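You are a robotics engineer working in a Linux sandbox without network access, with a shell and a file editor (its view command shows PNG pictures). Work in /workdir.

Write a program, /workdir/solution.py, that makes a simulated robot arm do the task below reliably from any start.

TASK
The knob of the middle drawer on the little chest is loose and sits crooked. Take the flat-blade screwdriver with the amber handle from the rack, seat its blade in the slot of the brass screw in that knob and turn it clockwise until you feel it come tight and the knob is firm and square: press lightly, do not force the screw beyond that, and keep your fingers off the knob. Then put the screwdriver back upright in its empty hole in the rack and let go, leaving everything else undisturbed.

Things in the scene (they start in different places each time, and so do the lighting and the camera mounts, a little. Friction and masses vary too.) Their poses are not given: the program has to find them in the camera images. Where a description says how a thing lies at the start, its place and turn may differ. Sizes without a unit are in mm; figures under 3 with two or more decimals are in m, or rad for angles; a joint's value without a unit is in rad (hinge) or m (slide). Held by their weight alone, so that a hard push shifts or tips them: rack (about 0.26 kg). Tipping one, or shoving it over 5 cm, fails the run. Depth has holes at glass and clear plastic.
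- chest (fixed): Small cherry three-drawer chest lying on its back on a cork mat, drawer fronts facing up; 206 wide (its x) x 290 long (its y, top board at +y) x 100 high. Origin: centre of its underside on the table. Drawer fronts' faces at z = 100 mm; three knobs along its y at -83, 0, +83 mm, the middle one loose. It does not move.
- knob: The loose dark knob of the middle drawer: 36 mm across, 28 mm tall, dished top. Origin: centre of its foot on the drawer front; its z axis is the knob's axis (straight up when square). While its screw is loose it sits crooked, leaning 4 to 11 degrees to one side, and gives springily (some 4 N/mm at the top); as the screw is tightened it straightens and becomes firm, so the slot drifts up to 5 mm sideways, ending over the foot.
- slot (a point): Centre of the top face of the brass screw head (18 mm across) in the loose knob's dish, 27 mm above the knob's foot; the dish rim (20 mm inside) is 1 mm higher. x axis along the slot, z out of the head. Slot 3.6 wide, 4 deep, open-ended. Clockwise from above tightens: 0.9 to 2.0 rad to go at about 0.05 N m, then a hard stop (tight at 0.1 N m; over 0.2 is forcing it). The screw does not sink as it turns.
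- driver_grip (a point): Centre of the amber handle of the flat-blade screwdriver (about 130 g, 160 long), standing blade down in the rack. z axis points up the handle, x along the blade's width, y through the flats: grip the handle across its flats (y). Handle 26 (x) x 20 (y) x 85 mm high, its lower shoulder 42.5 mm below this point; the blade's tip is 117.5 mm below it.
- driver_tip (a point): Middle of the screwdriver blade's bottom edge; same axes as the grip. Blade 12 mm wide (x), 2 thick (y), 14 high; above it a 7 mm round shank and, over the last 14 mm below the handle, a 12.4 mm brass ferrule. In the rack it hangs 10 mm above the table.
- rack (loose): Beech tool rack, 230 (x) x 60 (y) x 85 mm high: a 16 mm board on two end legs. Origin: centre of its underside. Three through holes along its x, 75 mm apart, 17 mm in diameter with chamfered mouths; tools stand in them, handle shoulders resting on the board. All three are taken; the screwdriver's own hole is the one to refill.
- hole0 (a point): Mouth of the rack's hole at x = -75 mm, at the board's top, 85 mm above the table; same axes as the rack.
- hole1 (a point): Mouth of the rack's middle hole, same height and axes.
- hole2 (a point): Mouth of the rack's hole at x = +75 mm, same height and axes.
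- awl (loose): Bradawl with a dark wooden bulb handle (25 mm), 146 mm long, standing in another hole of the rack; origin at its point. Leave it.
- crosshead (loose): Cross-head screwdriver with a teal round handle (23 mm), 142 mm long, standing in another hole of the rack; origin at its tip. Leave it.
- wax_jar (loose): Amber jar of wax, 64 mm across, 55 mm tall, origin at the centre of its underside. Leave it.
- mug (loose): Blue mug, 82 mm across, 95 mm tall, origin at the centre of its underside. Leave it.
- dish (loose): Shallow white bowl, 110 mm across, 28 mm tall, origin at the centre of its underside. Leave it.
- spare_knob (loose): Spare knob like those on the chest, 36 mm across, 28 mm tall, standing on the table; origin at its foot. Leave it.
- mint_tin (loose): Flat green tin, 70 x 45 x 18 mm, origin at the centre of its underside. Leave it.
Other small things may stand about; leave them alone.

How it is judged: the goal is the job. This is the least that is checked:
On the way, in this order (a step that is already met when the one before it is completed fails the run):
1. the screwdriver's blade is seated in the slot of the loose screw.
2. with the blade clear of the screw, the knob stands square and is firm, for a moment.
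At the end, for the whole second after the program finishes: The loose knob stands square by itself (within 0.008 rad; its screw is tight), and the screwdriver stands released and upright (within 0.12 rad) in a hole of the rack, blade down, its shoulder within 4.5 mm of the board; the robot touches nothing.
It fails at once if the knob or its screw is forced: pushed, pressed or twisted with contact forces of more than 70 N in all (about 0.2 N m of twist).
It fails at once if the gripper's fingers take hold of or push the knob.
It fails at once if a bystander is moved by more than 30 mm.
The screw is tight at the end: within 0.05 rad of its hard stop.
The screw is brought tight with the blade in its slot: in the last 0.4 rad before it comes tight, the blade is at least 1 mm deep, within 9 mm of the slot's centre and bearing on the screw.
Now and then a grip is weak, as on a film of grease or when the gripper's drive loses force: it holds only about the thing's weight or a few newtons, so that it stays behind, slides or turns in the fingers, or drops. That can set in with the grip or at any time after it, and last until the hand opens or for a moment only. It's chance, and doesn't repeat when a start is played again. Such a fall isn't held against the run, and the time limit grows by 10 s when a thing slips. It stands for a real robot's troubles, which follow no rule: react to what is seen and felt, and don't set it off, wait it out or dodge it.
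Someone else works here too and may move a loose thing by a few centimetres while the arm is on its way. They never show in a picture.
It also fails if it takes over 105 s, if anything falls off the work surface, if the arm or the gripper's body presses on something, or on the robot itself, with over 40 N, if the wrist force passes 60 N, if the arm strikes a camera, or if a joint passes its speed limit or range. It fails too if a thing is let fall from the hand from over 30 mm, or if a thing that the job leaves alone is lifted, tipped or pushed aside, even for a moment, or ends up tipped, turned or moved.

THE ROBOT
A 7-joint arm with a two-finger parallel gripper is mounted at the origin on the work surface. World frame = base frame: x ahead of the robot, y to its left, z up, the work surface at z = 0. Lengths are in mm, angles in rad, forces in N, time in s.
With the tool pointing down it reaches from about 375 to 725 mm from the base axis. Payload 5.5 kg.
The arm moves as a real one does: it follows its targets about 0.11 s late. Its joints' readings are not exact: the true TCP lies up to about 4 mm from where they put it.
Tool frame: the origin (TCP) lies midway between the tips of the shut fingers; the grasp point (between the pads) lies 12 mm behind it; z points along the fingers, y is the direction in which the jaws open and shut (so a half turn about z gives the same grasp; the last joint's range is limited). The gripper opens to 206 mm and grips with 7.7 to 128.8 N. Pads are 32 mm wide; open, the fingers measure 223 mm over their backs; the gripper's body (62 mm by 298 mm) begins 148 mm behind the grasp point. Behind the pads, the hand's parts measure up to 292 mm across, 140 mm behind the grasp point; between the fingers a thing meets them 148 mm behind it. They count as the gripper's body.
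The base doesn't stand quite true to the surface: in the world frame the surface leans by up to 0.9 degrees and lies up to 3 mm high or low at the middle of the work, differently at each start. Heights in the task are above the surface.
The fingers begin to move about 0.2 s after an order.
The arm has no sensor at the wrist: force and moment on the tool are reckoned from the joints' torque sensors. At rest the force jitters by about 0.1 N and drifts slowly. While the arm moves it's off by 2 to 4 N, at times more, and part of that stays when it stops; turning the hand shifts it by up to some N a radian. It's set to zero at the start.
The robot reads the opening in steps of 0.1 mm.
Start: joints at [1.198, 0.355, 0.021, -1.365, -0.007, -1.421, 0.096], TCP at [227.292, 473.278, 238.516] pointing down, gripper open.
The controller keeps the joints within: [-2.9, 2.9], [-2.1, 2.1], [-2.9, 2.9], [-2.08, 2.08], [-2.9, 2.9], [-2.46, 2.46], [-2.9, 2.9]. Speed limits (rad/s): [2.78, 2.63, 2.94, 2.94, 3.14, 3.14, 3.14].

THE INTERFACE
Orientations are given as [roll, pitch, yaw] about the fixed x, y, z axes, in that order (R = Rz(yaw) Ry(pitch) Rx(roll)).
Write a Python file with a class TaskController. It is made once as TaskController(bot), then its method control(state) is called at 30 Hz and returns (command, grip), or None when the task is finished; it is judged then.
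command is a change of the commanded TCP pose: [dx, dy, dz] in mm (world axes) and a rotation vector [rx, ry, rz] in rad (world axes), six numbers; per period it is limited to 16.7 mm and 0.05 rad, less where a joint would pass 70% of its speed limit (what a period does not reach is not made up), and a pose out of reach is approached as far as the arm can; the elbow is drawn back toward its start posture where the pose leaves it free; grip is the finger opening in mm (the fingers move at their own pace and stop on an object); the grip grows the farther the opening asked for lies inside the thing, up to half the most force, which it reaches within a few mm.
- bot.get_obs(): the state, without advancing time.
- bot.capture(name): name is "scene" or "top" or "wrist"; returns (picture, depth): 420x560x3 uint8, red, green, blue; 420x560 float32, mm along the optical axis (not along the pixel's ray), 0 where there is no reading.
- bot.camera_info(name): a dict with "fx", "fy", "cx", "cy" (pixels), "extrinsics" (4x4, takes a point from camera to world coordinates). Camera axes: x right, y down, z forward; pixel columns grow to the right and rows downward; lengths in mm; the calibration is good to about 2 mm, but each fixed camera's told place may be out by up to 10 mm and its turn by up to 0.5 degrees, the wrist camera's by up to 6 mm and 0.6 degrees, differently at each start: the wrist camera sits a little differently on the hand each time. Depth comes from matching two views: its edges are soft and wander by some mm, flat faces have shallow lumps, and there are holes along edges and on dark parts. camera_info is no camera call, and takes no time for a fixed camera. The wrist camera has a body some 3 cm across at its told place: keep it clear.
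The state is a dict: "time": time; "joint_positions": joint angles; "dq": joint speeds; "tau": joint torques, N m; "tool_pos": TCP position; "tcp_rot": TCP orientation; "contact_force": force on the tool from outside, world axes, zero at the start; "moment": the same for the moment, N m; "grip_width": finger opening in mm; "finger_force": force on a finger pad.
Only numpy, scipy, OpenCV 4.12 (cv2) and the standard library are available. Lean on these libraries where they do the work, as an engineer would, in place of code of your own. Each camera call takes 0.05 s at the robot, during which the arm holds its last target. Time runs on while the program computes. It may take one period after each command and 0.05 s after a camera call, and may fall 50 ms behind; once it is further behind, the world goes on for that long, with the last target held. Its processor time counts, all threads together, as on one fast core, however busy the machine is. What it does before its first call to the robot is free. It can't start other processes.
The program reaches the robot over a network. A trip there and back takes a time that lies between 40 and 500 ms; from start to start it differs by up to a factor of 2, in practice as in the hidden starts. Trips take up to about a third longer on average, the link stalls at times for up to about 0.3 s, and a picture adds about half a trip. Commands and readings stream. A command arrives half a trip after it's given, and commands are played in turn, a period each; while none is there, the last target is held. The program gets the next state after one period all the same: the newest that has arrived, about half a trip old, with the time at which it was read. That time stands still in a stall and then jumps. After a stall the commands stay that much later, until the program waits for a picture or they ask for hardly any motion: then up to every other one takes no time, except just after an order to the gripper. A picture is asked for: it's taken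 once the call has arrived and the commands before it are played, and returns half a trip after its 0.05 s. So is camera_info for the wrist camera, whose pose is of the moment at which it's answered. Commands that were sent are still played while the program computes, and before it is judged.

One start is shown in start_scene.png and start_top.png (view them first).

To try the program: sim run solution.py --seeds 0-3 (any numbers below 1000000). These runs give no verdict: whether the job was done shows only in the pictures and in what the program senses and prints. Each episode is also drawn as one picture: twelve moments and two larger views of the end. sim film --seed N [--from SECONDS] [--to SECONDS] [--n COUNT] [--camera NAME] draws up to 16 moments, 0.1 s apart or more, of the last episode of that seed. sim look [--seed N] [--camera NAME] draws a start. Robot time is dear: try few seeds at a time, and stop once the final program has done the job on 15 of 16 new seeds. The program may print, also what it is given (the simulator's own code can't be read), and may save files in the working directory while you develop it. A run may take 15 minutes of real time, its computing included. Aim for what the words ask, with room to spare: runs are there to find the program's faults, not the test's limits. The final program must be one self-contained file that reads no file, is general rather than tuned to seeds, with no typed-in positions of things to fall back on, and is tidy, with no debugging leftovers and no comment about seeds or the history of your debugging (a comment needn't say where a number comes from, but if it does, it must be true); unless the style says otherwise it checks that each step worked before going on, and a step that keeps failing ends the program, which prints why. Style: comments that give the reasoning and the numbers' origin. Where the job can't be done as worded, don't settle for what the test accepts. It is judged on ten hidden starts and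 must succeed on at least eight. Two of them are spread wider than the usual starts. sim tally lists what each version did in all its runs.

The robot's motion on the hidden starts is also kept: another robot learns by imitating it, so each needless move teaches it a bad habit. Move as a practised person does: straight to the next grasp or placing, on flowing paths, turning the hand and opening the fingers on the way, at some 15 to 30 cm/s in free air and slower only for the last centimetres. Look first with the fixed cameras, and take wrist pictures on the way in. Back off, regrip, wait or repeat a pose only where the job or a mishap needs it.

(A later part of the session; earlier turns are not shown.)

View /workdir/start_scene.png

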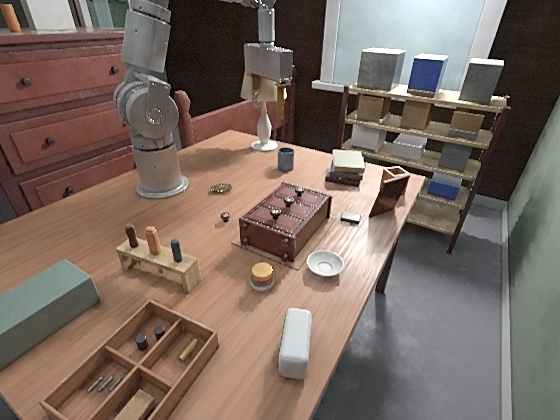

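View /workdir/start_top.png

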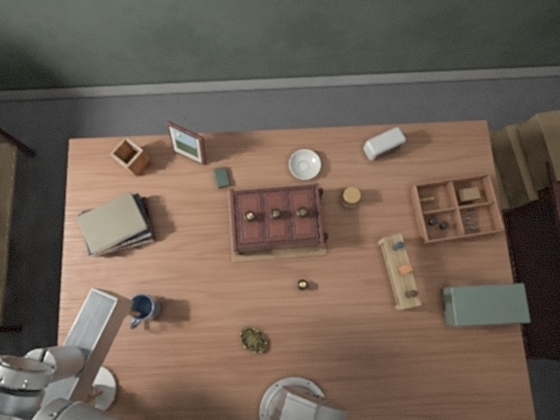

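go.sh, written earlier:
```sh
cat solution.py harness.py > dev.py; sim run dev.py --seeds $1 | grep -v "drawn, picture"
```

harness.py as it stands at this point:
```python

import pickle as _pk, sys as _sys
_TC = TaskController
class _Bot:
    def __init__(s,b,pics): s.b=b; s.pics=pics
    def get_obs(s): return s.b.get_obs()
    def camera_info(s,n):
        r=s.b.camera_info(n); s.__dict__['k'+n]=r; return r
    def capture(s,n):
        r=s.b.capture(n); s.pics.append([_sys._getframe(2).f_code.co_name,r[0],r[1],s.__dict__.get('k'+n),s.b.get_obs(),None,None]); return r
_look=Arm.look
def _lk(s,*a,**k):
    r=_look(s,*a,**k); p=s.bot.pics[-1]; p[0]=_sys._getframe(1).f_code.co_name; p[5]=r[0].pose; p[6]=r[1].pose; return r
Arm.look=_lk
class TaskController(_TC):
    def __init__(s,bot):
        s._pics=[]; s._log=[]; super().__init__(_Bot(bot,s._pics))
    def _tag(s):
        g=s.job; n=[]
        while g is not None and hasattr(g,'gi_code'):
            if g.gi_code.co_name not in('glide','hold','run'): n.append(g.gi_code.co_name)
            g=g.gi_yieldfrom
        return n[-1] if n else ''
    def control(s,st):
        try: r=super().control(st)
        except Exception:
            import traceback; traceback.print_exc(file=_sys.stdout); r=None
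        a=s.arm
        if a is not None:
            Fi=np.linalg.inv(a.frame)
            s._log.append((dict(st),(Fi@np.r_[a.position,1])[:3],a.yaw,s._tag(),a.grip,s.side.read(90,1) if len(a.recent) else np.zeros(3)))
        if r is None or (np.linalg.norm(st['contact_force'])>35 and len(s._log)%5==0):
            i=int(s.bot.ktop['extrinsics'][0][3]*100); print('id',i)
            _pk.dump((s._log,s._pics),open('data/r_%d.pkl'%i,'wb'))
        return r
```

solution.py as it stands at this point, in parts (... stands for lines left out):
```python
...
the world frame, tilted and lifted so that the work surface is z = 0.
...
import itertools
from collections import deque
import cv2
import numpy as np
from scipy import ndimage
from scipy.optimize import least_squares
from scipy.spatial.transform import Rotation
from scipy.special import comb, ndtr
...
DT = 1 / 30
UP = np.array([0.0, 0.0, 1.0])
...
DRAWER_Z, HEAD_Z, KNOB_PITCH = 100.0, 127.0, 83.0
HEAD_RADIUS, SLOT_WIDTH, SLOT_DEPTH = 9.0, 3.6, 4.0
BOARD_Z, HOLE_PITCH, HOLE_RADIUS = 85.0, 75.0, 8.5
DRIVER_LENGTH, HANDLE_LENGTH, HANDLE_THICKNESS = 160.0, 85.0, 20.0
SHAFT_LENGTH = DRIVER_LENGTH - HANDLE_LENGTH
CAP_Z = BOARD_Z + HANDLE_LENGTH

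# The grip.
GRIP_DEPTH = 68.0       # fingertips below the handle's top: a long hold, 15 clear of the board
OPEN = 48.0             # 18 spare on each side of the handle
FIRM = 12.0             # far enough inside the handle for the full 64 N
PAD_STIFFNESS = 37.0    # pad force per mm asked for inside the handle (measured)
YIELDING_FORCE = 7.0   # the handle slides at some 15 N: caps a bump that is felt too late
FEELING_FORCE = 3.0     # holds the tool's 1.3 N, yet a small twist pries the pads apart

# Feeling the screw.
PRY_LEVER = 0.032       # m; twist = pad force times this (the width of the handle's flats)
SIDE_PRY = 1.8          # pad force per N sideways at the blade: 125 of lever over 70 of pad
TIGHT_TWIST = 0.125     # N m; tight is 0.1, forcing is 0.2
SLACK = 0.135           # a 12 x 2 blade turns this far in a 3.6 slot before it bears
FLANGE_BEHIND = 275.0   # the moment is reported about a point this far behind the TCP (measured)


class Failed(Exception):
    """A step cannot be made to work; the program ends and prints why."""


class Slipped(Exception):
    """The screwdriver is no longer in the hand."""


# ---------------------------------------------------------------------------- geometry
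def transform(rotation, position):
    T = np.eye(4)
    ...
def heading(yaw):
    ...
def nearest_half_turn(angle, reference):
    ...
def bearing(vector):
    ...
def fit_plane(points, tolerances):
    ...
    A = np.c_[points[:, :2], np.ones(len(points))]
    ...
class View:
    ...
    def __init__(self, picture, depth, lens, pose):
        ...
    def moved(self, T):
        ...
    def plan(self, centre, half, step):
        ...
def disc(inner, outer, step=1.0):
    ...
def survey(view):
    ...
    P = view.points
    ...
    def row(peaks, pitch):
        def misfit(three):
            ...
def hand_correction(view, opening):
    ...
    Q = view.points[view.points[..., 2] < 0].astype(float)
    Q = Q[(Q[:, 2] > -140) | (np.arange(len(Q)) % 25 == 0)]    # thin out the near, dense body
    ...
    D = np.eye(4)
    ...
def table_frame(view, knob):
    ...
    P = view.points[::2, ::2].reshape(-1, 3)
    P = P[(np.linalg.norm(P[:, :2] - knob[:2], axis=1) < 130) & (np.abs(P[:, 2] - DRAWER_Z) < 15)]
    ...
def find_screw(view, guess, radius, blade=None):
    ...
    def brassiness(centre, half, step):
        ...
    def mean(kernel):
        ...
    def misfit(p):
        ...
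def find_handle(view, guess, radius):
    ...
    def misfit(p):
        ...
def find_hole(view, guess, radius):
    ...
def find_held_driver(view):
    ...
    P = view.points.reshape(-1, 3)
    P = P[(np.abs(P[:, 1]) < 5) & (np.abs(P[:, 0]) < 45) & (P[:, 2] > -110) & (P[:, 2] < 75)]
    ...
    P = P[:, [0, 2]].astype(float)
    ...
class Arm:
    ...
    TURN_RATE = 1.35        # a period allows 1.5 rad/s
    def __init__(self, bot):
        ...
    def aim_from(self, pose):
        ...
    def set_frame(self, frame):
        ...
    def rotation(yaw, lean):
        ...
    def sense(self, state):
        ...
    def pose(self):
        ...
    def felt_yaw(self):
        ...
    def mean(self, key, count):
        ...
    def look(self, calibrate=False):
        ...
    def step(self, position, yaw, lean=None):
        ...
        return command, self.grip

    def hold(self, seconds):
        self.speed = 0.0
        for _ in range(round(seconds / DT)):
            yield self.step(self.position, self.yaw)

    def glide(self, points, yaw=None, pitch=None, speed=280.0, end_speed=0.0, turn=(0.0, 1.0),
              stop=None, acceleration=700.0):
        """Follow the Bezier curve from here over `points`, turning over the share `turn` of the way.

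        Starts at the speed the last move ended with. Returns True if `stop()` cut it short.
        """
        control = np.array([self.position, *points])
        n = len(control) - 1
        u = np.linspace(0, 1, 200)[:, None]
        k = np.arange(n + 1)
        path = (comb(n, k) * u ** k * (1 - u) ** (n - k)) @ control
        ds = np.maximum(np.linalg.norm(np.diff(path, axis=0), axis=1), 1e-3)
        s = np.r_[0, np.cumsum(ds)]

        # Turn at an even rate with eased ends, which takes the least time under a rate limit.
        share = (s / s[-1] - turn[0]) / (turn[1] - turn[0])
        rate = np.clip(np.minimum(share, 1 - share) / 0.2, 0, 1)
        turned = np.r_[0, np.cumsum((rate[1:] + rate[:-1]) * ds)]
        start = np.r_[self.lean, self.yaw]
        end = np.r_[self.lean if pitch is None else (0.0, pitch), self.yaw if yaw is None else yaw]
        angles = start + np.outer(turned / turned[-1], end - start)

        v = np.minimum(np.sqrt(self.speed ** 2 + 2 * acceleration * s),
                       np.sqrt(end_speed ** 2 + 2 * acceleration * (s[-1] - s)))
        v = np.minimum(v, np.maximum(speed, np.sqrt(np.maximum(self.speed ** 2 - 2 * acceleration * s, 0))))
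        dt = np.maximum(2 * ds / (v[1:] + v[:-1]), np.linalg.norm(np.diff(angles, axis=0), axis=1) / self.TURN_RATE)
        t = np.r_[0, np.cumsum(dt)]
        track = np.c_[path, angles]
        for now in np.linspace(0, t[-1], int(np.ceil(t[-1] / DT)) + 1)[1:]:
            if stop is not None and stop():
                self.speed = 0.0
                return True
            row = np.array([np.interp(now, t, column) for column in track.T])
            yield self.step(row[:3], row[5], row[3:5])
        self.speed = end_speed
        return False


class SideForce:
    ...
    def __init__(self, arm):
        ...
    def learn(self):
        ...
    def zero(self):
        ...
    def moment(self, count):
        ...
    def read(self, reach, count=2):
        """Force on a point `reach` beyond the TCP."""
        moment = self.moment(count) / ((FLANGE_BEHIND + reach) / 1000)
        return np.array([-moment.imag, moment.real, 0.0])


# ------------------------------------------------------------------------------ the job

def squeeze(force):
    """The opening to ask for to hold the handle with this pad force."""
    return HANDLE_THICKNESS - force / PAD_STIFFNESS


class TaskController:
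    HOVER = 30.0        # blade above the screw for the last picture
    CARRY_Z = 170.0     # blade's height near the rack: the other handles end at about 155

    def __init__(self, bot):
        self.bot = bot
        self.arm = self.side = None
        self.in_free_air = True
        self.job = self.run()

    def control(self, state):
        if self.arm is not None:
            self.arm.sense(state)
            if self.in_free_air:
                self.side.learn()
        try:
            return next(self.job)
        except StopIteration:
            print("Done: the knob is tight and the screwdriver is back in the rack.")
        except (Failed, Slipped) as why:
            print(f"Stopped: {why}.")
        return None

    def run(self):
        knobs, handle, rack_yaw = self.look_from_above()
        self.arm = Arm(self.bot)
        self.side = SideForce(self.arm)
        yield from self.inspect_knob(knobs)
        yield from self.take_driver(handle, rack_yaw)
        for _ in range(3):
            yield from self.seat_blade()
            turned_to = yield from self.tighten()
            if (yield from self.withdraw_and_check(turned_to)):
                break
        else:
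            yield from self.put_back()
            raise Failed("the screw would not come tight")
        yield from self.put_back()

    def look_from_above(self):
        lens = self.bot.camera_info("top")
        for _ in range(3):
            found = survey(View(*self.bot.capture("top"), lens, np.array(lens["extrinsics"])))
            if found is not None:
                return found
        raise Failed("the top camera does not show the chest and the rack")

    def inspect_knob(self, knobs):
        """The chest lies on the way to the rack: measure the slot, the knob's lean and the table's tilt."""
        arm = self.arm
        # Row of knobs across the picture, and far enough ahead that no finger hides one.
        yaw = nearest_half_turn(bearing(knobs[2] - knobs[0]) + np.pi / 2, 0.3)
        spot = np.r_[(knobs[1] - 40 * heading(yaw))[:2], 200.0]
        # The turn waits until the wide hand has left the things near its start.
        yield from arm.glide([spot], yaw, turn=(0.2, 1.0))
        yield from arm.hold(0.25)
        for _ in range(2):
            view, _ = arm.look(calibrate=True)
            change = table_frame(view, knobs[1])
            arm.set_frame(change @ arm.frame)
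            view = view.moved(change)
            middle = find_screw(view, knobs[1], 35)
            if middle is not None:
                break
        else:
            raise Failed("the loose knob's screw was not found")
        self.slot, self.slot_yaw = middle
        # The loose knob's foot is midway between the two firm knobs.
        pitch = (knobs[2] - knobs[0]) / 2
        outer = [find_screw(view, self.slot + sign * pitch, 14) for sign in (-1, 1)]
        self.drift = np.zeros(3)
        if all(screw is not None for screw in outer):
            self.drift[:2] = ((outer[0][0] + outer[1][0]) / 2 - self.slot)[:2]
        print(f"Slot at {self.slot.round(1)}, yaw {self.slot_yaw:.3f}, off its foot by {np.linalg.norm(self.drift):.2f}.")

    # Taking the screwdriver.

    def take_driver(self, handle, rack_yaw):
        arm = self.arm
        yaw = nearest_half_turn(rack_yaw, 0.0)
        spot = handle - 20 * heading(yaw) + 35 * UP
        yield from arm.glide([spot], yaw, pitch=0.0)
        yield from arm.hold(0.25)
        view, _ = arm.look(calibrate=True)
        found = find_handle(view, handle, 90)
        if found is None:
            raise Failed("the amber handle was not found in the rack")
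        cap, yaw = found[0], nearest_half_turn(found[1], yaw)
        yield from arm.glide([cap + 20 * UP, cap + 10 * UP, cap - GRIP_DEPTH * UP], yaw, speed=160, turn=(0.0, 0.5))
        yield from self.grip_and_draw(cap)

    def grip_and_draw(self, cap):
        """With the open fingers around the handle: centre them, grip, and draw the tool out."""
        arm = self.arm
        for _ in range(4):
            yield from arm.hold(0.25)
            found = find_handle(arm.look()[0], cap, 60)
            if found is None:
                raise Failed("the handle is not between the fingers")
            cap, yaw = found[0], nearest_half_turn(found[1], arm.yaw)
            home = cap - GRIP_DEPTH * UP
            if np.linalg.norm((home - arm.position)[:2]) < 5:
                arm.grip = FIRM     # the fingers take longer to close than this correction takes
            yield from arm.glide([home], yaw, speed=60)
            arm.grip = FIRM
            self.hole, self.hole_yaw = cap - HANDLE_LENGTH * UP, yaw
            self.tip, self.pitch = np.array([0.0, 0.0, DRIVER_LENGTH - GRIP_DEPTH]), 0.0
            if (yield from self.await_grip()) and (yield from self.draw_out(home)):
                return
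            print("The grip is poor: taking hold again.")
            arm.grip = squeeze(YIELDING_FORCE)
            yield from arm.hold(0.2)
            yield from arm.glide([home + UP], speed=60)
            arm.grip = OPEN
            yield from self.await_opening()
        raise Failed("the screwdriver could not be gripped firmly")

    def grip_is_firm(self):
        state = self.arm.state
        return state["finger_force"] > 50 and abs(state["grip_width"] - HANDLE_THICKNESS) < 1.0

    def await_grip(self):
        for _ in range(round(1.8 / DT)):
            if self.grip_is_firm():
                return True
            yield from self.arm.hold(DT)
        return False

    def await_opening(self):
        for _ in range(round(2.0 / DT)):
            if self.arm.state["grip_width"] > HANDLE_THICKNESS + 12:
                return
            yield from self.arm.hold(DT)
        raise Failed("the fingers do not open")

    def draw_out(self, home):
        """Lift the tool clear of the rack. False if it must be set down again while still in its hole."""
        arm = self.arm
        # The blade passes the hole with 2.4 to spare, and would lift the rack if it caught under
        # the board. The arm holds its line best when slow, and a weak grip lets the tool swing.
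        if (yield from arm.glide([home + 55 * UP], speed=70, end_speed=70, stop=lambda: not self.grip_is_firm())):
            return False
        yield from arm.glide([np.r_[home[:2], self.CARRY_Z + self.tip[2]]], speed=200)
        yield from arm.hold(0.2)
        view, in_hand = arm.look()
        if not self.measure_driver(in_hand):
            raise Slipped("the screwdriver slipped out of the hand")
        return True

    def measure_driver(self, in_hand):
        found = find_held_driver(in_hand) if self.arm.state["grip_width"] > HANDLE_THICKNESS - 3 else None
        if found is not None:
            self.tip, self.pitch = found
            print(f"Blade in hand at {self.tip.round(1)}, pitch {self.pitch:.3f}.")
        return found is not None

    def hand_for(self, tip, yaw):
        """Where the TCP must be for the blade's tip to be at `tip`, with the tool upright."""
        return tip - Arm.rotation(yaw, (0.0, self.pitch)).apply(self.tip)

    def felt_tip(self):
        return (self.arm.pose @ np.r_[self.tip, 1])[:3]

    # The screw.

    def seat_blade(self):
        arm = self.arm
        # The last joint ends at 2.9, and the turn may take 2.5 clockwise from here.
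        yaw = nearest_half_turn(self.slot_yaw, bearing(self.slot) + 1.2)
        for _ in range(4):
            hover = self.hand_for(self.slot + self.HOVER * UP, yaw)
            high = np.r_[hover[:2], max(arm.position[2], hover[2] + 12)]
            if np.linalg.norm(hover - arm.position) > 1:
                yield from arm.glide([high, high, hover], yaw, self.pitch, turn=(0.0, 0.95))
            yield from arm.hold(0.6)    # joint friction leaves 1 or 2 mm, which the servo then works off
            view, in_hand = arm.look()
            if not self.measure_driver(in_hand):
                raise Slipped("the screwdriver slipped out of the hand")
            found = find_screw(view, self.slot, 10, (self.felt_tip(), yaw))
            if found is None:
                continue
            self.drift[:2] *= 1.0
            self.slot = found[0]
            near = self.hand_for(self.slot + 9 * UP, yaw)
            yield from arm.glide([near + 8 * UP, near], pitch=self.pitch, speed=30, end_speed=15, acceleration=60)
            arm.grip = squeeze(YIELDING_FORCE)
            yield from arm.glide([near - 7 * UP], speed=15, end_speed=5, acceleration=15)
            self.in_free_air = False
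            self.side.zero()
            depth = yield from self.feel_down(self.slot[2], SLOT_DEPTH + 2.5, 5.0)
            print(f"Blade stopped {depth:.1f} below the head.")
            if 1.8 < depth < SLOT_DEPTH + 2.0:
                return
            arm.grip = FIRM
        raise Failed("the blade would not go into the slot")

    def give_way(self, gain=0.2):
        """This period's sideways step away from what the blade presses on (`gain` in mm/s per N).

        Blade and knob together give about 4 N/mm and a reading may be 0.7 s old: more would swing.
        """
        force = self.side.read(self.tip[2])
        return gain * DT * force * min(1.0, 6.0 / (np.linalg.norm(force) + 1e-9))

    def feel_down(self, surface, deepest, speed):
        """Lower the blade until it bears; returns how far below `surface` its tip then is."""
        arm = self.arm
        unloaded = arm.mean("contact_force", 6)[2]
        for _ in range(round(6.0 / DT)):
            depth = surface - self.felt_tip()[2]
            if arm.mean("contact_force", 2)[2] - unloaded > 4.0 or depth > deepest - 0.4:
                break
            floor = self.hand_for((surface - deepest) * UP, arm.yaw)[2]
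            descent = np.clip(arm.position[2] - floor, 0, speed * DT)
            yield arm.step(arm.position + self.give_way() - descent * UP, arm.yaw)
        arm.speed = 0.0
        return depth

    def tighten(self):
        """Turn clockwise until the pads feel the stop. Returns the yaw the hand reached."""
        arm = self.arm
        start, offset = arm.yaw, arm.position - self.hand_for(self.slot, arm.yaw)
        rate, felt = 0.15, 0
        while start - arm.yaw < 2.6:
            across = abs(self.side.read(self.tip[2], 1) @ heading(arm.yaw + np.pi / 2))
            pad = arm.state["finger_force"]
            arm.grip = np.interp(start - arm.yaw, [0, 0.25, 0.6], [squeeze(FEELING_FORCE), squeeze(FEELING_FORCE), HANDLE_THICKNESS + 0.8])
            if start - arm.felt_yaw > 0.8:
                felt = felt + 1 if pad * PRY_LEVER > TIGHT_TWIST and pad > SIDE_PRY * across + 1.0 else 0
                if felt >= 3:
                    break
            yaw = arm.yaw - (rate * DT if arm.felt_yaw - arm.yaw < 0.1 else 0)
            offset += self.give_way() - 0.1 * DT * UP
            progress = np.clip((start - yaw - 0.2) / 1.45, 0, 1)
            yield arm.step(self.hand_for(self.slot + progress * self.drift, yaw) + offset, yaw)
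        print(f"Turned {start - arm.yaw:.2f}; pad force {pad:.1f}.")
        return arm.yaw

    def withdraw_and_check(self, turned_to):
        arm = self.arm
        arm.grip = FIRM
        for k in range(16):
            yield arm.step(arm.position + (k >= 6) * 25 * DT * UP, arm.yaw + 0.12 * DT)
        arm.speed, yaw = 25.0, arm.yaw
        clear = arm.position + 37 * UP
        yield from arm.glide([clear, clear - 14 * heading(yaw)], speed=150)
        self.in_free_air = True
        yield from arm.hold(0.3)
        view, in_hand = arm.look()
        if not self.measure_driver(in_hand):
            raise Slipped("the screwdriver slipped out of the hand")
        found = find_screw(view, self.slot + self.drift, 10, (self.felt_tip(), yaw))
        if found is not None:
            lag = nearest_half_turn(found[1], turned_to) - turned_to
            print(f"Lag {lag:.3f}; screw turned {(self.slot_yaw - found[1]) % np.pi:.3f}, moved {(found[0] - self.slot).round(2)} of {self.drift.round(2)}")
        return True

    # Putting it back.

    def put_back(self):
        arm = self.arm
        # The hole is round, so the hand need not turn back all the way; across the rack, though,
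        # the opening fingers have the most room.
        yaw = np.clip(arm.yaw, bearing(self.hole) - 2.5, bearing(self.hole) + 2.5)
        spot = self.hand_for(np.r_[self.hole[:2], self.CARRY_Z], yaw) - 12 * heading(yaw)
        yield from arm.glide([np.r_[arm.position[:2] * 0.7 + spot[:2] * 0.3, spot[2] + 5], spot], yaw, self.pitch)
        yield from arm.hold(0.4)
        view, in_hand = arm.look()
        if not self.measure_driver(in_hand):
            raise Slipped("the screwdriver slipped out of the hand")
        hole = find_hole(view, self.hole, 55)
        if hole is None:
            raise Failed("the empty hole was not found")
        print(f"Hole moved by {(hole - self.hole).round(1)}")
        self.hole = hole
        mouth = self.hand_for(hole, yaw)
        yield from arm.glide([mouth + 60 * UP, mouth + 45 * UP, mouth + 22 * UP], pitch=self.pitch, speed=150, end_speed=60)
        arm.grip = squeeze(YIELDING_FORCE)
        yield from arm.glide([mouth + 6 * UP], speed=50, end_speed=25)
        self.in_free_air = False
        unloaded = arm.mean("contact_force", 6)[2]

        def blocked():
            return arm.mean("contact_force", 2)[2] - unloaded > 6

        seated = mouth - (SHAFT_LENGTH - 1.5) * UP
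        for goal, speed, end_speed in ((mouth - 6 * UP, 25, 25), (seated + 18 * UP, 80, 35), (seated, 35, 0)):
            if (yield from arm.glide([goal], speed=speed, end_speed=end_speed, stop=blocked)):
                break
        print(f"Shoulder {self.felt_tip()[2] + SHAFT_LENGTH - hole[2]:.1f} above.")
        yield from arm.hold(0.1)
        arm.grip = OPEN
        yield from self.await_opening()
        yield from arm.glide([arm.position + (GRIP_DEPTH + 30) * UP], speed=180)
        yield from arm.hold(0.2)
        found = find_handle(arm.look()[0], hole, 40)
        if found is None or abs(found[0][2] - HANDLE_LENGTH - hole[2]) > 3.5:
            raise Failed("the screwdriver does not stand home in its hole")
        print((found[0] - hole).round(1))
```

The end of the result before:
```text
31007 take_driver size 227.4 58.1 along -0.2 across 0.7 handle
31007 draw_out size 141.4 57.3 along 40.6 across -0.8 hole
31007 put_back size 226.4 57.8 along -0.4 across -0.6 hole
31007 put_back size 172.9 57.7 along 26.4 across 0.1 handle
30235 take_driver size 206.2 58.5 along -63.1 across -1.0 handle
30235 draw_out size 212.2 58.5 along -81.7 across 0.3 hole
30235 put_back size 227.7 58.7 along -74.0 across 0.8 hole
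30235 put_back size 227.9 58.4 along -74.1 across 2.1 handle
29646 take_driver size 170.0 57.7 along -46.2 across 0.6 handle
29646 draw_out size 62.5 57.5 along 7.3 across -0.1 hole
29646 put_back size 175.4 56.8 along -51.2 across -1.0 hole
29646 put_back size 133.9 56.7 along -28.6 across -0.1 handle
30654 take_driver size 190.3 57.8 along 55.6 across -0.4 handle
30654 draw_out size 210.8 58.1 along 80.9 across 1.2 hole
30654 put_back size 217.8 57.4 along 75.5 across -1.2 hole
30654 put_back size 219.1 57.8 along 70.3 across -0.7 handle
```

```bash
cd /workdir; python3 - <<'E'
s=open('solution.py').read()
def rep(a,b):
    global s
    assert s.count(a)==1,a
    s=s.replace(a,b)
a=s.index("# The grip."); b=s.index("class Failed")
s=s[:a]+'''# The grip.
GRIP_DEPTH = 68.0       # fingertips below the handle's top: a long hold, 17 clear of the board
OPEN = 48.0             # 14 spare on each side of the handle
FIRM = 12.0             # far enough inside the handle for the full 64 N
PAD_STIFFNESS = 37.0    # N of pad force per mm asked for inside the handle (measured)
YIELDING = HANDLE_THICKNESS - 7 / PAD_STIFFNESS    # slides at about 15 N: caps a bump felt too late
LIGHT = HANDLE_THICKNESS - 3 / PAD_STIFFNESS
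FLOATING = HANDLE_THICKNESS + 0.8                  # only the twist presses the handle on the pads

# Feeling the screw. A floating handle bears on the pads with the edges of its flats, some 25 mm
# apart: the running screw's 0.05 N m shows as 2 N, and the stop adds 22 N a radian (measured).
TIGHT_PAD_FORCE = 3.4   # the commands still under way add about 1.5: some 0.13 N m in the end
TURN_SPEED = 0.17       # at 0.4 rad/s the TCP strays 3 to 4 mm sideways, at 0.2 it does not
DRIFT_PER_RADIAN = 2.4  # the slot's way to the foot for each radian the screw has to go (measured)
LAG = 0.24              # hand ahead of a running screw: play in slot and pads, and give (measured)
FLANGE_BEHIND = 290.0   # the moment is reported about a point this far behind the TCP (measured)


'''+s[b:]
a=s.index("        v = np.minimum(np.sqrt(self.speed"); b=s.index("        dt = np.maximum(")
s=s[:a]+'''        def ramp(v0, way):
            # The second bound is a jerk of 2 m/s^3: sharper starts and stops shake the TCP by some mm.
            return np.minimum(np.sqrt(v0 ** 2 + 2 * acceleration * way), v0 + 21 * way ** (2 / 3))

        braking = np.sqrt(np.maximum(self.speed ** 2 - 2 * acceleration * s, 0))
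        v = np.min([ramp(self.speed, s), ramp(end_speed, s[-1] - s), np.maximum(speed, braking)], axis=0)
'''+s[b:]
a=s.index("def squeeze")
s=s[:a]+'''class TaskController:
    HOVER = 30.0        # blade above the screw for the last picture
    CARRY_Z = 178.0     # blade's height in transit: the other handles end at about 155

    def __init__(self, bot):
        self.bot = bot
        self.arm = self.side = None
        self.in_free_air = True
        self.job = self.run()

    def control(self, state):
        if self.arm is not None:
            self.arm.sense(state)
            if self.in_free_air:
                self.side.learn()
        try:
            return next(self.job)
        except StopIteration:
            print("Done: the knob is tight and the screwdriver is back in the rack.")
        except Failed as why:
            print(f"Stopped: {why}.")
        return None

    def run(self):
        knobs, handle, rack_yaw = self.look_from_above()
        self.arm = Arm(self.bot)
        self.side = SideForce(self.arm)
        yield from self.inspect_knob(knobs)
        self.hole, self.rack_yaw = handle - HANDLE_LENGTH * UP, rack_yaw
        self.tight, self.tries = False, 0
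        for _ in range(4):
            try:
                yield from self.take_driver()
                while not self.tight and self.tries < 4 and self.well_held():
                    yield from self.work_screw()
                yield from self.put_back()
            except Slipped:
                print("The screwdriver has slipped out of the hand.")
                yield from self.recover_driver()
            if self.tight:
                return
            if self.tries >= 4:
                raise Failed("the screw would not come tight")
        raise Failed("the screwdriver keeps slipping")

    def look_from_above(self):
        lens = self.bot.camera_info("top")
        for _ in range(3):
            found = survey(View(*self.bot.capture("top"), lens, np.array(lens["extrinsics"])))
            if found is not None:
                return found
        raise Failed("the top camera does not show the chest and the rack")

    def inspect_knob(self, knobs):
        """The chest lies on the way to the rack: measure the slot, the knob's lean and the table's tilt."""
        arm = self.arm
        # Row of knobs across the picture, and far enough ahead that no finger hides one.
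        yaw = nearest_half_turn(bearing(knobs[2] - knobs[0]) + np.pi / 2, 0.3)
        spot = np.r_[(knobs[1] - 40 * heading(yaw))[:2], 200.0]
        # The turn waits until the wide hand has left the things near its start.
        yield from arm.glide([spot], yaw, turn=(0.15, 1.0))
        for _ in range(3):
            yield from arm.hold(0.2)
            view, _ = arm.look(calibrate=True)
            change = table_frame(view, knobs[1])
            arm.set_frame(change @ arm.frame)
            view = view.moved(change)
            middle = find_screw(view, knobs[1], 35)
            if middle is None:
                continue
            outer = [find_screw(view, middle[0] + knob - knobs[1], 16) for knob in knobs[::2]]
            if all(screw is not None for screw in outer):
                break
        else:
            raise Failed("the screws of the three knobs were not found")
        self.slot, self.slot_yaw = middle
        # The loose knob's foot, where the slot will end up, is midway between the two firm knobs.
        self.drift = ((outer[0][0] + outer[1][0]) / 2 - self.slot) * [1, 1, 0]
        self.to_go = np.clip(np.linalg.norm(self.drift) / DRIFT_PER_RADIAN, 0.9, 2.0)
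        print(f"The knob leans by {np.linalg.norm(self.drift):.1f} mm: about {self.to_go:.2f} rad to go.")

    # The screwdriver in the hand.

    def grip_is_firm(self):
        state = self.arm.state
        return state["finger_force"] > 50 and abs(state["grip_width"] - HANDLE_THICKNESS) < 1.0

    def hand_is_empty(self):
        return self.arm.state["grip_width"] < HANDLE_THICKNESS - 3

    def well_held(self):
        """Has the tool slid or swung so little that it can be worked with as it is?"""
        return self.tip[2] < DRIVER_LENGTH - GRIP_DEPTH + 22 and abs(self.pitch) < 0.15

    def look_with_driver(self):
        """A wrist picture, which also tells how the tool now sits between the pads."""
        view, in_hand = self.arm.look()
        found = None if self.hand_is_empty() else find_held_driver(in_hand)
        if found is None:
            raise Slipped
        self.tip, self.pitch = found
        print(f"  in hand {self.tip.round(1)}, pitch {self.pitch:.3f} t={self.arm.state['time']:.1f}")
        return view

    def hand_for(self, tip, yaw):
        """Where the TCP must be for the blade's tip to be at `tip`, with the tool upright."""
        return tip - Arm.rotation(yaw, (0.0, self.pitch)).apply(self.tip)

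    def felt_tip(self):
        return (self.arm.pose @ np.r_[self.tip, 1])[:3]

    # Taking it from the rack.

    def take_driver(self):
        arm = self.arm
        for _ in range(4):
            home = yield from self.reach_handle()
            if (yield from arm.wait_for(self.grip_is_firm, 1.8)) and (yield from self.draw_out(home)):
                return
            print("The grip is poor: taking hold again.")
            # The tool may have slid in the pads and so meet the board early.
            arm.grip = YIELDING if not self.hand_is_empty() else OPEN
            yield from arm.hold(0.2)
            if arm.position[2] > home[2] + 2:
                yield from arm.glide([home + UP], speed=70, acceleration=200)
            yield from self.let_go()
        raise Failed("the screwdriver could not be gripped firmly")

    def reach_handle(self):
        """Bring the open fingers around the handle and order them shut; returns the TCP's place."""
        arm = self.arm
        cap = self.hole + HANDLE_LENGTH * UP
        if arm.position[2] > CAP_Z:
            yaw = self.within_wrist(nearest_half_turn(self.rack_yaw, arm.yaw), cap)
            yield from arm.glide([cap - 20 * heading(yaw) + 35 * UP], yaw, pitch=0.0)
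            yield from arm.hold(0.25)
            found = find_handle(arm.look(calibrate=True)[0], cap, 90)
            if found is None:
                raise Slipped
            cap, yaw = found[0], self.within_wrist(nearest_half_turn(found[1], yaw), cap)
            yield from arm.glide([cap + 20 * UP, cap + 10 * UP, cap - GRIP_DEPTH * UP], yaw,
                                 speed=170, turn=(0.0, 0.5), acceleration=500)
        # A last look between the fingers: the rack may have been moved, and has 2 mm of play.
        yield from arm.hold(0.3)
        found = find_handle(arm.look()[0], cap, 60)
        if found is None:
            raise Failed("the handle is not between the fingers")
        cap, yaw = found[0], nearest_half_turn(found[1], arm.yaw)
        home = cap - GRIP_DEPTH * UP
        if np.linalg.norm((home - arm.position)[:2]) < 3:
            arm.grip = FIRM     # the fingers take longer to close than this correction takes
        yield from arm.glide([home], yaw, pitch=0.0, speed=60)
        arm.grip = FIRM
        self.hole = cap - HANDLE_LENGTH * UP
        self.tip, self.pitch = np.array([0.0, 0.0, DRIVER_LENGTH - GRIP_DEPTH]), 0.0
        return home

    @staticmethod
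    def within_wrist(yaw, place):
        """Add a half turn if the last joint, which ends at 2.9, could not take this yaw there."""
        off = yaw - bearing(place)
        return yaw - np.pi * np.sign(off) if abs(off) > 2.6 else yaw

    def draw_out(self, home):
        """Lift the tool clear of the rack. False if it must be set down again while still in its hole."""
        arm = self.arm
        # The blade passes the hole with 2.4 to spare, and would lift the rack if it caught under
        # the board. The arm holds its line only at an even pace, and a weak grip lets the tool swing.
        if (yield from arm.glide([home + 50 * UP], speed=80, end_speed=80, acceleration=120,
                                 stop=lambda: not self.grip_is_firm())):
            return False
        yield from arm.glide([home + (SHAFT_LENGTH - 5) * UP], speed=80, end_speed=80)
        yield from arm.glide([np.r_[home[:2], self.CARRY_Z + self.tip[2]]], speed=200, acceleration=500)
        yield from arm.hold(0.15)
        self.look_with_driver()
        return True

    def let_go(self):
        arm = self.arm
        arm.grip = OPEN
        if not (yield from arm.wait_for(lambda: arm.state["grip_width"] > HANDLE_THICKNESS + 8, 2.0)):
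            raise Failed("the fingers do not open")

    # The screw.

    def work_screw(self):
        """One try at seating the blade and turning the screw tight."""
        arm = self.arm
        yaw = yield from self.hover_over_screw()
        yield from arm.hold(0.5)    # joint friction leaves 1 or 2 mm, which the servo then works off
        view = self.look_with_driver()
        if not self.well_held():
            return
        self.tries += 1
        found = find_screw(view, self.slot, 10, (self.felt_tip(), yaw))
        if found is None:
            print("The screw is not seen under the blade.")
            return
        self.slot = found[0]    # the yaw stays that of the first picture, where no blade hid the slot
        if not (yield from self.seat_blade()):
            yield from self.withdraw()
            return
        felt_tight = yield from self.tighten()
        turned = yaw - arm.yaw
        view = yield from self.withdraw()

        # Check by eye that the screw went with the blade, as far as its lean foretold.
        expected = self.slot + self.drift * min(1.0, max(turned - LAG, 0) / self.to_go)
        found = find_screw(view, expected, 10, (self.felt_tip(), arm.yaw))
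        if found is None:
            slot, done = expected, turned - LAG
        else:
            slot, done = found[0], nearest_half_turn(yaw - found[1], turned / 2)
        print(f"The hand turned {turned:.2f} rad and the screw {done:.2f}. {found is not None} {(slot - self.slot - self.drift).round(1)}")
        self.tight = felt_tight and (done > self.to_go - 0.25 or (self.tries > 1 and done < 0.1))
        self.drift = self.drift * np.clip(1 - done / self.to_go, 0, 1)
        self.slot, self.slot_yaw, self.to_go = slot, yaw - done, max(self.to_go - done, 0.05)

    def hover_over_screw(self):
        """Carry the blade to just above the slot, turning it into line on the way; returns its yaw."""
        arm = self.arm
        # Of the two yaws that fit, take the nearer one that leaves the last joint room for the turn.
        base = bearing(self.slot)
        yaws = nearest_half_turn(self.slot_yaw, base) + np.pi * np.arange(-1, 2)
        overrun = np.maximum(np.maximum(yaws - base, base - yaws + self.to_go + 0.55) - 2.7, 0)
        yaw = yaws[np.argmin(100 * overrun + np.abs(yaws - arm.yaw))]

        def lost_hold():
            return arm.grip == FIRM and not self.grip_is_firm()

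        hover = self.hand_for(self.slot + self.HOVER * UP, yaw)
        high = np.r_[hover[:2], max(arm.position[2], hover[2])]
        if (yield from arm.glide([high, high, hover], yaw, self.pitch, turn=(0.0, 0.95), stop=lost_hold)):
            # A sliding tool hangs lower and could strike the chest: see how it hangs before going on.
            print("The grip has weakened on the way.")
            yield from arm.hold(0.3)
            self.look_with_driver()
            hover = self.hand_for(self.slot + self.HOVER * UP, yaw)
            high = np.r_[hover[:2], max(arm.position[2], hover[2] + 20)]
            yield from arm.glide([np.r_[arm.position[:2], high[2]], high, high, hover], yaw, self.pitch,
                                 speed=200, turn=(0.0, 0.95), acceleration=300, stop=self.hand_is_empty)
        return yaw

    def give_way(self):
        """This period's sideways step away from what the blade presses on.

        Blade and knob give about 4 N/mm and a reading may be 0.7 s old, so much more than
        0.2 mm/s per N would swing.
        """
        force = self.side.read(self.tip[2])
        return 0.2 * DT * force * min(1.0, 6.0 / (np.linalg.norm(force) + 1e-9))

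    def seat_blade(self):
        """Lower the blade until it bears. True if that is on the slot's floor, not on the head."""
        arm = self.arm
        top = self.hand_for(self.slot, arm.yaw)
        # Slowing down gradually keeps the TCP within the 0.8 that the slot has to spare.
        yield from arm.glide([top + 17 * UP, top + 9 * UP], pitch=self.pitch, speed=32, end_speed=16, acceleration=60)
        arm.grip = YIELDING
        yield from arm.glide([top + 2 * UP], speed=16, end_speed=5, acceleration=17)
        self.in_free_air = False
        self.side.zero()
        unloaded = arm.mean("contact_force", 6)[2]
        for _ in range(round(3.5 / DT)):
            depth = self.slot[2] - self.felt_tip()[2]
            if arm.mean("contact_force", 2)[2] - unloaded > 3.0 or depth > SLOT_DEPTH + 1.5:
                break
            descent = np.clip(arm.position[2] - (top[2] - SLOT_DEPTH - 2.5), 0, 5 * DT)
            yield arm.step(arm.position + self.give_way() - descent * UP, arm.yaw)
        print(f"The blade came to rest {depth:.1f} mm below the head's top.")
        return depth > 2.0

    def tighten(self):
        """Turn clockwise, following the knob as it straightens. True if the pads felt the stop."""
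        arm = self.arm
        start, offset = arm.yaw, arm.position - self.hand_for(self.slot, arm.yaw)
        running, over = [], 0
        while start - arm.yaw < self.to_go + LAG + 0.4:
            # Ease the grip only once the twist wedges the handle, so that it never stands free.
            arm.grip = np.interp(start - arm.yaw, [0.2, 0.48], [LIGHT, FLOATING])
            left = self.to_go + LAG - (start - arm.felt_yaw)
            pad = arm.state["finger_force"]
            if arm.state["grip_width"] > HANDLE_THICKNESS + 0.3:
                # Well before the foretold stop, only a clearly higher force counts. A side force
                # pries the pads too, by its lever (125) over their length (68).
                limit = np.clip(np.median(running) + 1.3, TIGHT_PAD_FORCE, 4.4) if running else TIGHT_PAD_FORCE
                across = abs(self.side.read(self.tip[2], 1) @ heading(arm.yaw + np.pi / 2))
                limit = max(limit + 1.8 * (left > 0.3), min(1.8 * across, 6.0))
                over = over + 1 if pad > limit else 0
                if over >= 2:
                    print(f"  pad {pad:.2f} limit {limit:.2f} running {np.median(running or [0]):.2f} left {left:.2f}")
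                    return True
                if left > 0.2:
                    running.append(pad)
            elif self.hand_is_empty():
                raise Slipped
            # When the link stalls, do not turn on blindly.
            yaw = arm.yaw - (TURN_SPEED * DT if arm.felt_yaw - arm.yaw < 0.1 else 0.0)
            # The slow downward feed slides the pads along the handle: a light, steady press.
            offset += self.give_way() - 0.1 * DT * UP
            straightened = np.clip((start - yaw - LAG) / self.to_go, 0, 1)
            yield arm.step(self.hand_for(self.slot + straightened * self.drift, yaw) + offset, yaw)
        return False

    def withdraw(self):
        """Lift the blade off and look at the screw."""
        arm = self.arm
        # Straight up, without turning back: a reversal jolts the TCP sideways by some mm. The
        # grip stays yielding until the blade is out.
        arm.grip, arm.speed = YIELDING, 0.0
        yield from arm.hold(0.1)
        yield from arm.glide([arm.position + 5 * UP], speed=40, end_speed=40, acceleration=200)
        arm.grip = FIRM
        clear = arm.position + 48 * UP
        yield from arm.glide([clear, clear - 12 * heading(arm.yaw)], speed=150)
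        self.in_free_air = True
        yield from arm.hold(0.2)
        return self.look_with_driver()

    # Putting it back.

    def put_back(self):
        """Stand the tool in its hole and let go. The hole is round, so the hand keeps its yaw."""
        arm = self.arm
        for _ in range(3):
            yield from self.sight_hole()
            if (yield from self.lower_into_hole()):
                break
            print("The blade met the rack: trying again.")
            yield from arm.glide([self.hand_for(self.hole + 15 * UP, arm.yaw)], speed=80, end_speed=60,
                                 acceleration=150)
            arm.grip = FIRM
        else:
            raise Failed("the screwdriver would not go into its hole")
        yield from self.let_go()
        yield from arm.glide([np.r_[arm.position[:2], CAP_Z + 30]], speed=200, acceleration=500)
        self.in_free_air = True
        yield from arm.hold(0.15)
        found = find_handle(arm.look()[0], self.hole, 40)
        if found is None:
            raise Slipped
        print(f"  final {(found[0] - self.hole).round(1)}")
        if abs(found[0][2] - HANDLE_LENGTH - self.hole[2]) > 4.0:
            raise Failed("the screwdriver's shoulder is not down on the board")

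    def sight_hole(self):
        """Carry the tool over the rack and find the hole anew, as the rack may have been moved."""
        arm = self.arm
        base = bearing(self.hole)
        yaw = np.clip(arm.yaw, base - 2.5, base + 2.5)
        # The camera looks past the tool at what lies ahead of it, so stop a little short.
        for short in (12, 65):
            spot = self.hand_for(np.r_[self.hole[:2], self.CARRY_Z] - short * heading(yaw), yaw)
            rise = np.r_[arm.position[:2] * 0.8 + spot[:2] * 0.2, spot[2]]
            yield from arm.glide([rise, spot], yaw, self.pitch, stop=self.hand_is_empty)
            yield from arm.hold(0.3)
            hole = find_hole(self.look_with_driver(), self.hole, 70)
            if hole is not None:
                print(f"  hole moved {(hole - self.hole).round(1)}")
                self.hole = hole
                return
        raise Failed("the empty hole was not found")

    def lower_into_hole(self):
        """False if the tool is stopped before its shoulder reaches the board."""
        arm = self.arm
        mouth = self.hand_for(self.hole, arm.yaw)
        yield from arm.glide([mouth + 65 * UP, mouth + 50 * UP, mouth + 22 * UP], pitch=self.pitch,
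                             speed=150, end_speed=55, acceleration=250)
        arm.grip = YIELDING
        self.in_free_air = False
        yield from arm.glide([mouth + 4 * UP], speed=55, end_speed=30, acceleration=60)
        unloaded = arm.mean("contact_force", 8)[2]

        def blocked():
            return arm.mean("contact_force", 2)[2] - unloaded > 6

        # The last 1.5 are left to its weight, so that the rack is not pressed.
        down = mouth - (SHAFT_LENGTH - 1.5) * UP
        if not (yield from arm.glide([mouth - 6 * UP], speed=30, end_speed=30, stop=blocked)):
            if not (yield from arm.glide([down], speed=80, acceleration=130, stop=blocked)):
                return True
        return self.felt_tip()[2] < self.hole[2] - SHAFT_LENGTH + 5

    def recover_driver(self):
        raise Failed("the screwdriver fell")
        yield
'''
rep('''    def glide(self''','''    def wait_for(self, condition, seconds):
        """Hold still until `condition()`; False if it has not come in this time."""
        for _ in range(round(seconds / DT)):
            if condition():
                return True
            yield from self.hold(DT)
        return False

    def glide(self''')
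open('solution.py','w').write(s)
h=open('harness.py').read()
h=h.replace("'hold','run'","'hold','run','wait_for'")
h=h.replace("print('id',i)","""print('id',i)
            w=[round(l[0]['time'],1) for j,l in enumerate(s._log) if j>40 and all(x[4]==12 for x in s._log[j-30:j]) and l[0]['finger_force']<50]
            if w: print('WEAK',w[0],w[-1])""")
open('harness.py','w').write(h)
E
sh go.sh 4-9
```

```text
seed 4: ran (43.71 s, 0.15 s of it while the program computed)
  peaks (forces smoothed over 0.04 s; joint_speed as a share of its limit): {'wrist_N': 13.55, 'joint_speed': 0.29}
  printed:
    The knob leans by 3.1 mm: about 1.28 rad to go.
      in hand [-2.8  0.  91.6], pitch -0.013 t=10.0
      in hand [-1.8  0.  91.5], pitch -0.006 t=12.9
    The blade came to rest 4.7 mm below the head's top.
      pad 3.63 limit 3.40 running 1.47 left -0.14
      in hand [ 1.1  0.  89.9], pitch 0.017 t=27.5
    The hand turned 1.69 rad and the screw 1.33. True [-0.8 -1.8 -0.5]
      in hand [-0.6  0.  94.8], pitch 0.003 t=29.9
      hole moved [0.2 0.4 1.5]
    The blade met the rack: trying again.
      in hand [-0.2  0.  94.5], pitch 0.006 t=33.5
      hole moved [1.5 0.9 0.1]
    The blade met the rack: trying again.
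      in hand [ 0.6  0.  94.2], pitch 0.013 t=37.2
      hole moved [ 0.2 -0.2  0. ]
      final [ 0.1 -0.7 84.6]
    Done: the knob is tight and the screwdriver is back in the rack.
    id 30654
    WEAK 28.2 28.2
seed 5: ran (41.6 s, 0.07 s of it while the program computed)
  peaks (forces smoothed over 0.04 s; joint_speed as a share of its limit): {'wrist_N': 10.97, 'joint_speed': 0.33}
  printed:
    The knob leans by 4.7 mm: about 1.97 rad to go.
      in hand [-1.1  0.  91.7], pitch -0.000 t=10.1
      in hand [ 0.2  0.  91.7], pitch 0.009 t=13.9
    The blade came to rest 4.4 mm below the head's top.
      pad 3.51 limit 3.46 running 2.16 left -0.14
      in hand [-0.7  0.  88.8], pitch 0.008 t=32.7
    The hand turned 2.40 rad and the screw 1.93. True [-0.2  1.1 -0.1]
      in hand [-1.2  0.  88.8], pitch 0.004 t=35.3
      hole moved [-2.   2.1 -0.2]
      final [-0.2  1.  85.1]
    Done: the knob is tight and the screwdriver is back in the rack.
    id 30384
seed 6: ran (34.4 s, 0.19 s of it while the program computed)
  peaks (forces smoothed over 0.04 s; joint_speed as a share of its limit): {'wrist_N': 15.51, 'joint_speed': 0.4}
  printed:
    The knob leans by 2.1 mm: about 0.90 rad to go.
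      in hand [ 0.5  0.  91.8], pitch 0.000 t=9.6
    The grip has weakened on the way.
      in hand [ 0.1  0.  96.3], pitch -0.004 t=10.2
      in hand [ 0.6  0.  96.4], pitch -0.000 t=13.6
    The blade came to rest 3.8 mm below the head's top.
      pad 3.69 limit 3.40 running 1.44 left -0.11
      in hand [ 3.3  0.  94.3], pitch 0.023 t=25.9
    The hand turned 1.31 rad and the screw 0.92. True [-0.5 -1.2 -0.7]
      in hand [ 1.   0.  94.3], pitch 0.006 t=28.3
      hole moved [ 0.1  1.7 -0.6]
      final [ 0.7  0.9 85.9]
    Done: the knob is tight and the screwdriver is back in the rack.
    id 34485
    WEAK 9.7 9.7
seed 7: ran (45.88 s, 0.12 s of it while the program computed)
  peaks (forces smoothed over 0.04 s; joint_speed as a share of its limit): {'wrist_N': 14.89, 'joint_speed': 0.32}
  printed:
    The knob leans by 3.8 mm: about 1.57 rad to go.
      in hand [-0.1  0.  91.5], pitch 0.000 t=10.6
      in hand [-0.4  0.  91.6], pitch -0.002 t=14.4
    The blade came to rest 0.2 mm below the head's top.
      in hand [-0.3  0.  91.4], pitch -0.001 t=18.2
      in hand [-0.5  0.  91.4], pitch -0.001 t=19.7
    The blade came to rest 4.5 mm below the head's top.
      pad 3.58 limit 3.40 running 1.43 left -0.17
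      in hand [ 1.5  0.  88.9], pitch 0.014 t=36.4
    The hand turned 2.03 rad and the screw 1.68. True [-0.6  0.2 -0.6]
      in hand [ 0.4  0.  88.9], pitch 0.006 t=39.3
      hole moved [0.1 1.9 0.8]
      final [ 0.2  0.7 85. ]
    Done: the knob is tight and the screwdriver is back in the rack.
    id 27675
seed 8: ran (43.36 s, 0.08 s of it while the program computed)
  peaks (forces smoothed over 0.04 s; joint_speed as a share of its limit): {'wrist_N': 20.33, 'joint_speed': 0.36}
  printed:
    The knob leans by 2.4 mm: about 0.99 rad to go.
      in hand [ 1.2  0.  91.6], pitch 0.003 t=10.4
      in hand [ 2.7  0.  91.5], pitch 0.013 t=14.0
    The blade came to rest 2.9 mm below the head's top.
      pad 11.68 limit 6.20 running 12.08 left 0.97
      in hand [ 2.3  0.  91.5], pitch 0.012 t=20.3
    The hand turned 0.31 rad and the screw 0.07. True [-0.4  2.1 -0.3]
      in hand [ 2.6  0.  91.5], pitch 0.012 t=21.6
    The blade came to rest 3.0 mm below the head's top.
      pad 3.73 limit 3.40 running 1.34 left -0.13
      in hand [ 3.2  0.  89.2], pitch 0.019 t=33.9
    The hand turned 1.33 rad and the screw 0.97. True [ 0.1 -0.8 -0.4]
      in hand [ 2.9  0.  89.3], pitch 0.016 t=36.8
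      hole moved [ 1.   0.3 -0.6]
      final [ 0.4  0.4 86.1]
    Done: the knob is tight and the screwdriver is back in the rack.
    id 33317
seed 9: ran (37.58 s, 0.15 s of it while the program computed)
  peaks (forces smoothed over 0.04 s; joint_speed as a share of its limit): {'wrist_N': 12.61, 'joint_speed': 0.39}
  printed:
    The knob leans by 2.8 mm: about 1.18 rad to go.
      in hand [ 0.6  0.  90.9], pitch -0.000 t=10.8
      in hand [-0.   0.  90.9], pitch -0.004 t=14.7
    The blade came to rest 3.3 mm below the head's top.
      pad 3.70 limit 3.40 running 1.56 left -0.10
      in hand [ 0.9  0.  89.3], pitch 0.002 t=28.5
    The hand turned 1.57 rad and the screw 1.19. True [ 0.3  1.3 -0.8]
      in hand [ 0.6  0.  89.2], pitch -0.001 t=31.3
      hole moved [0.6 2.  0.5]
      final [-0.1  1.1 85.8]
    Done: the knob is tight and the screwdriver is back in the rack.
    id 32159
6 run
```

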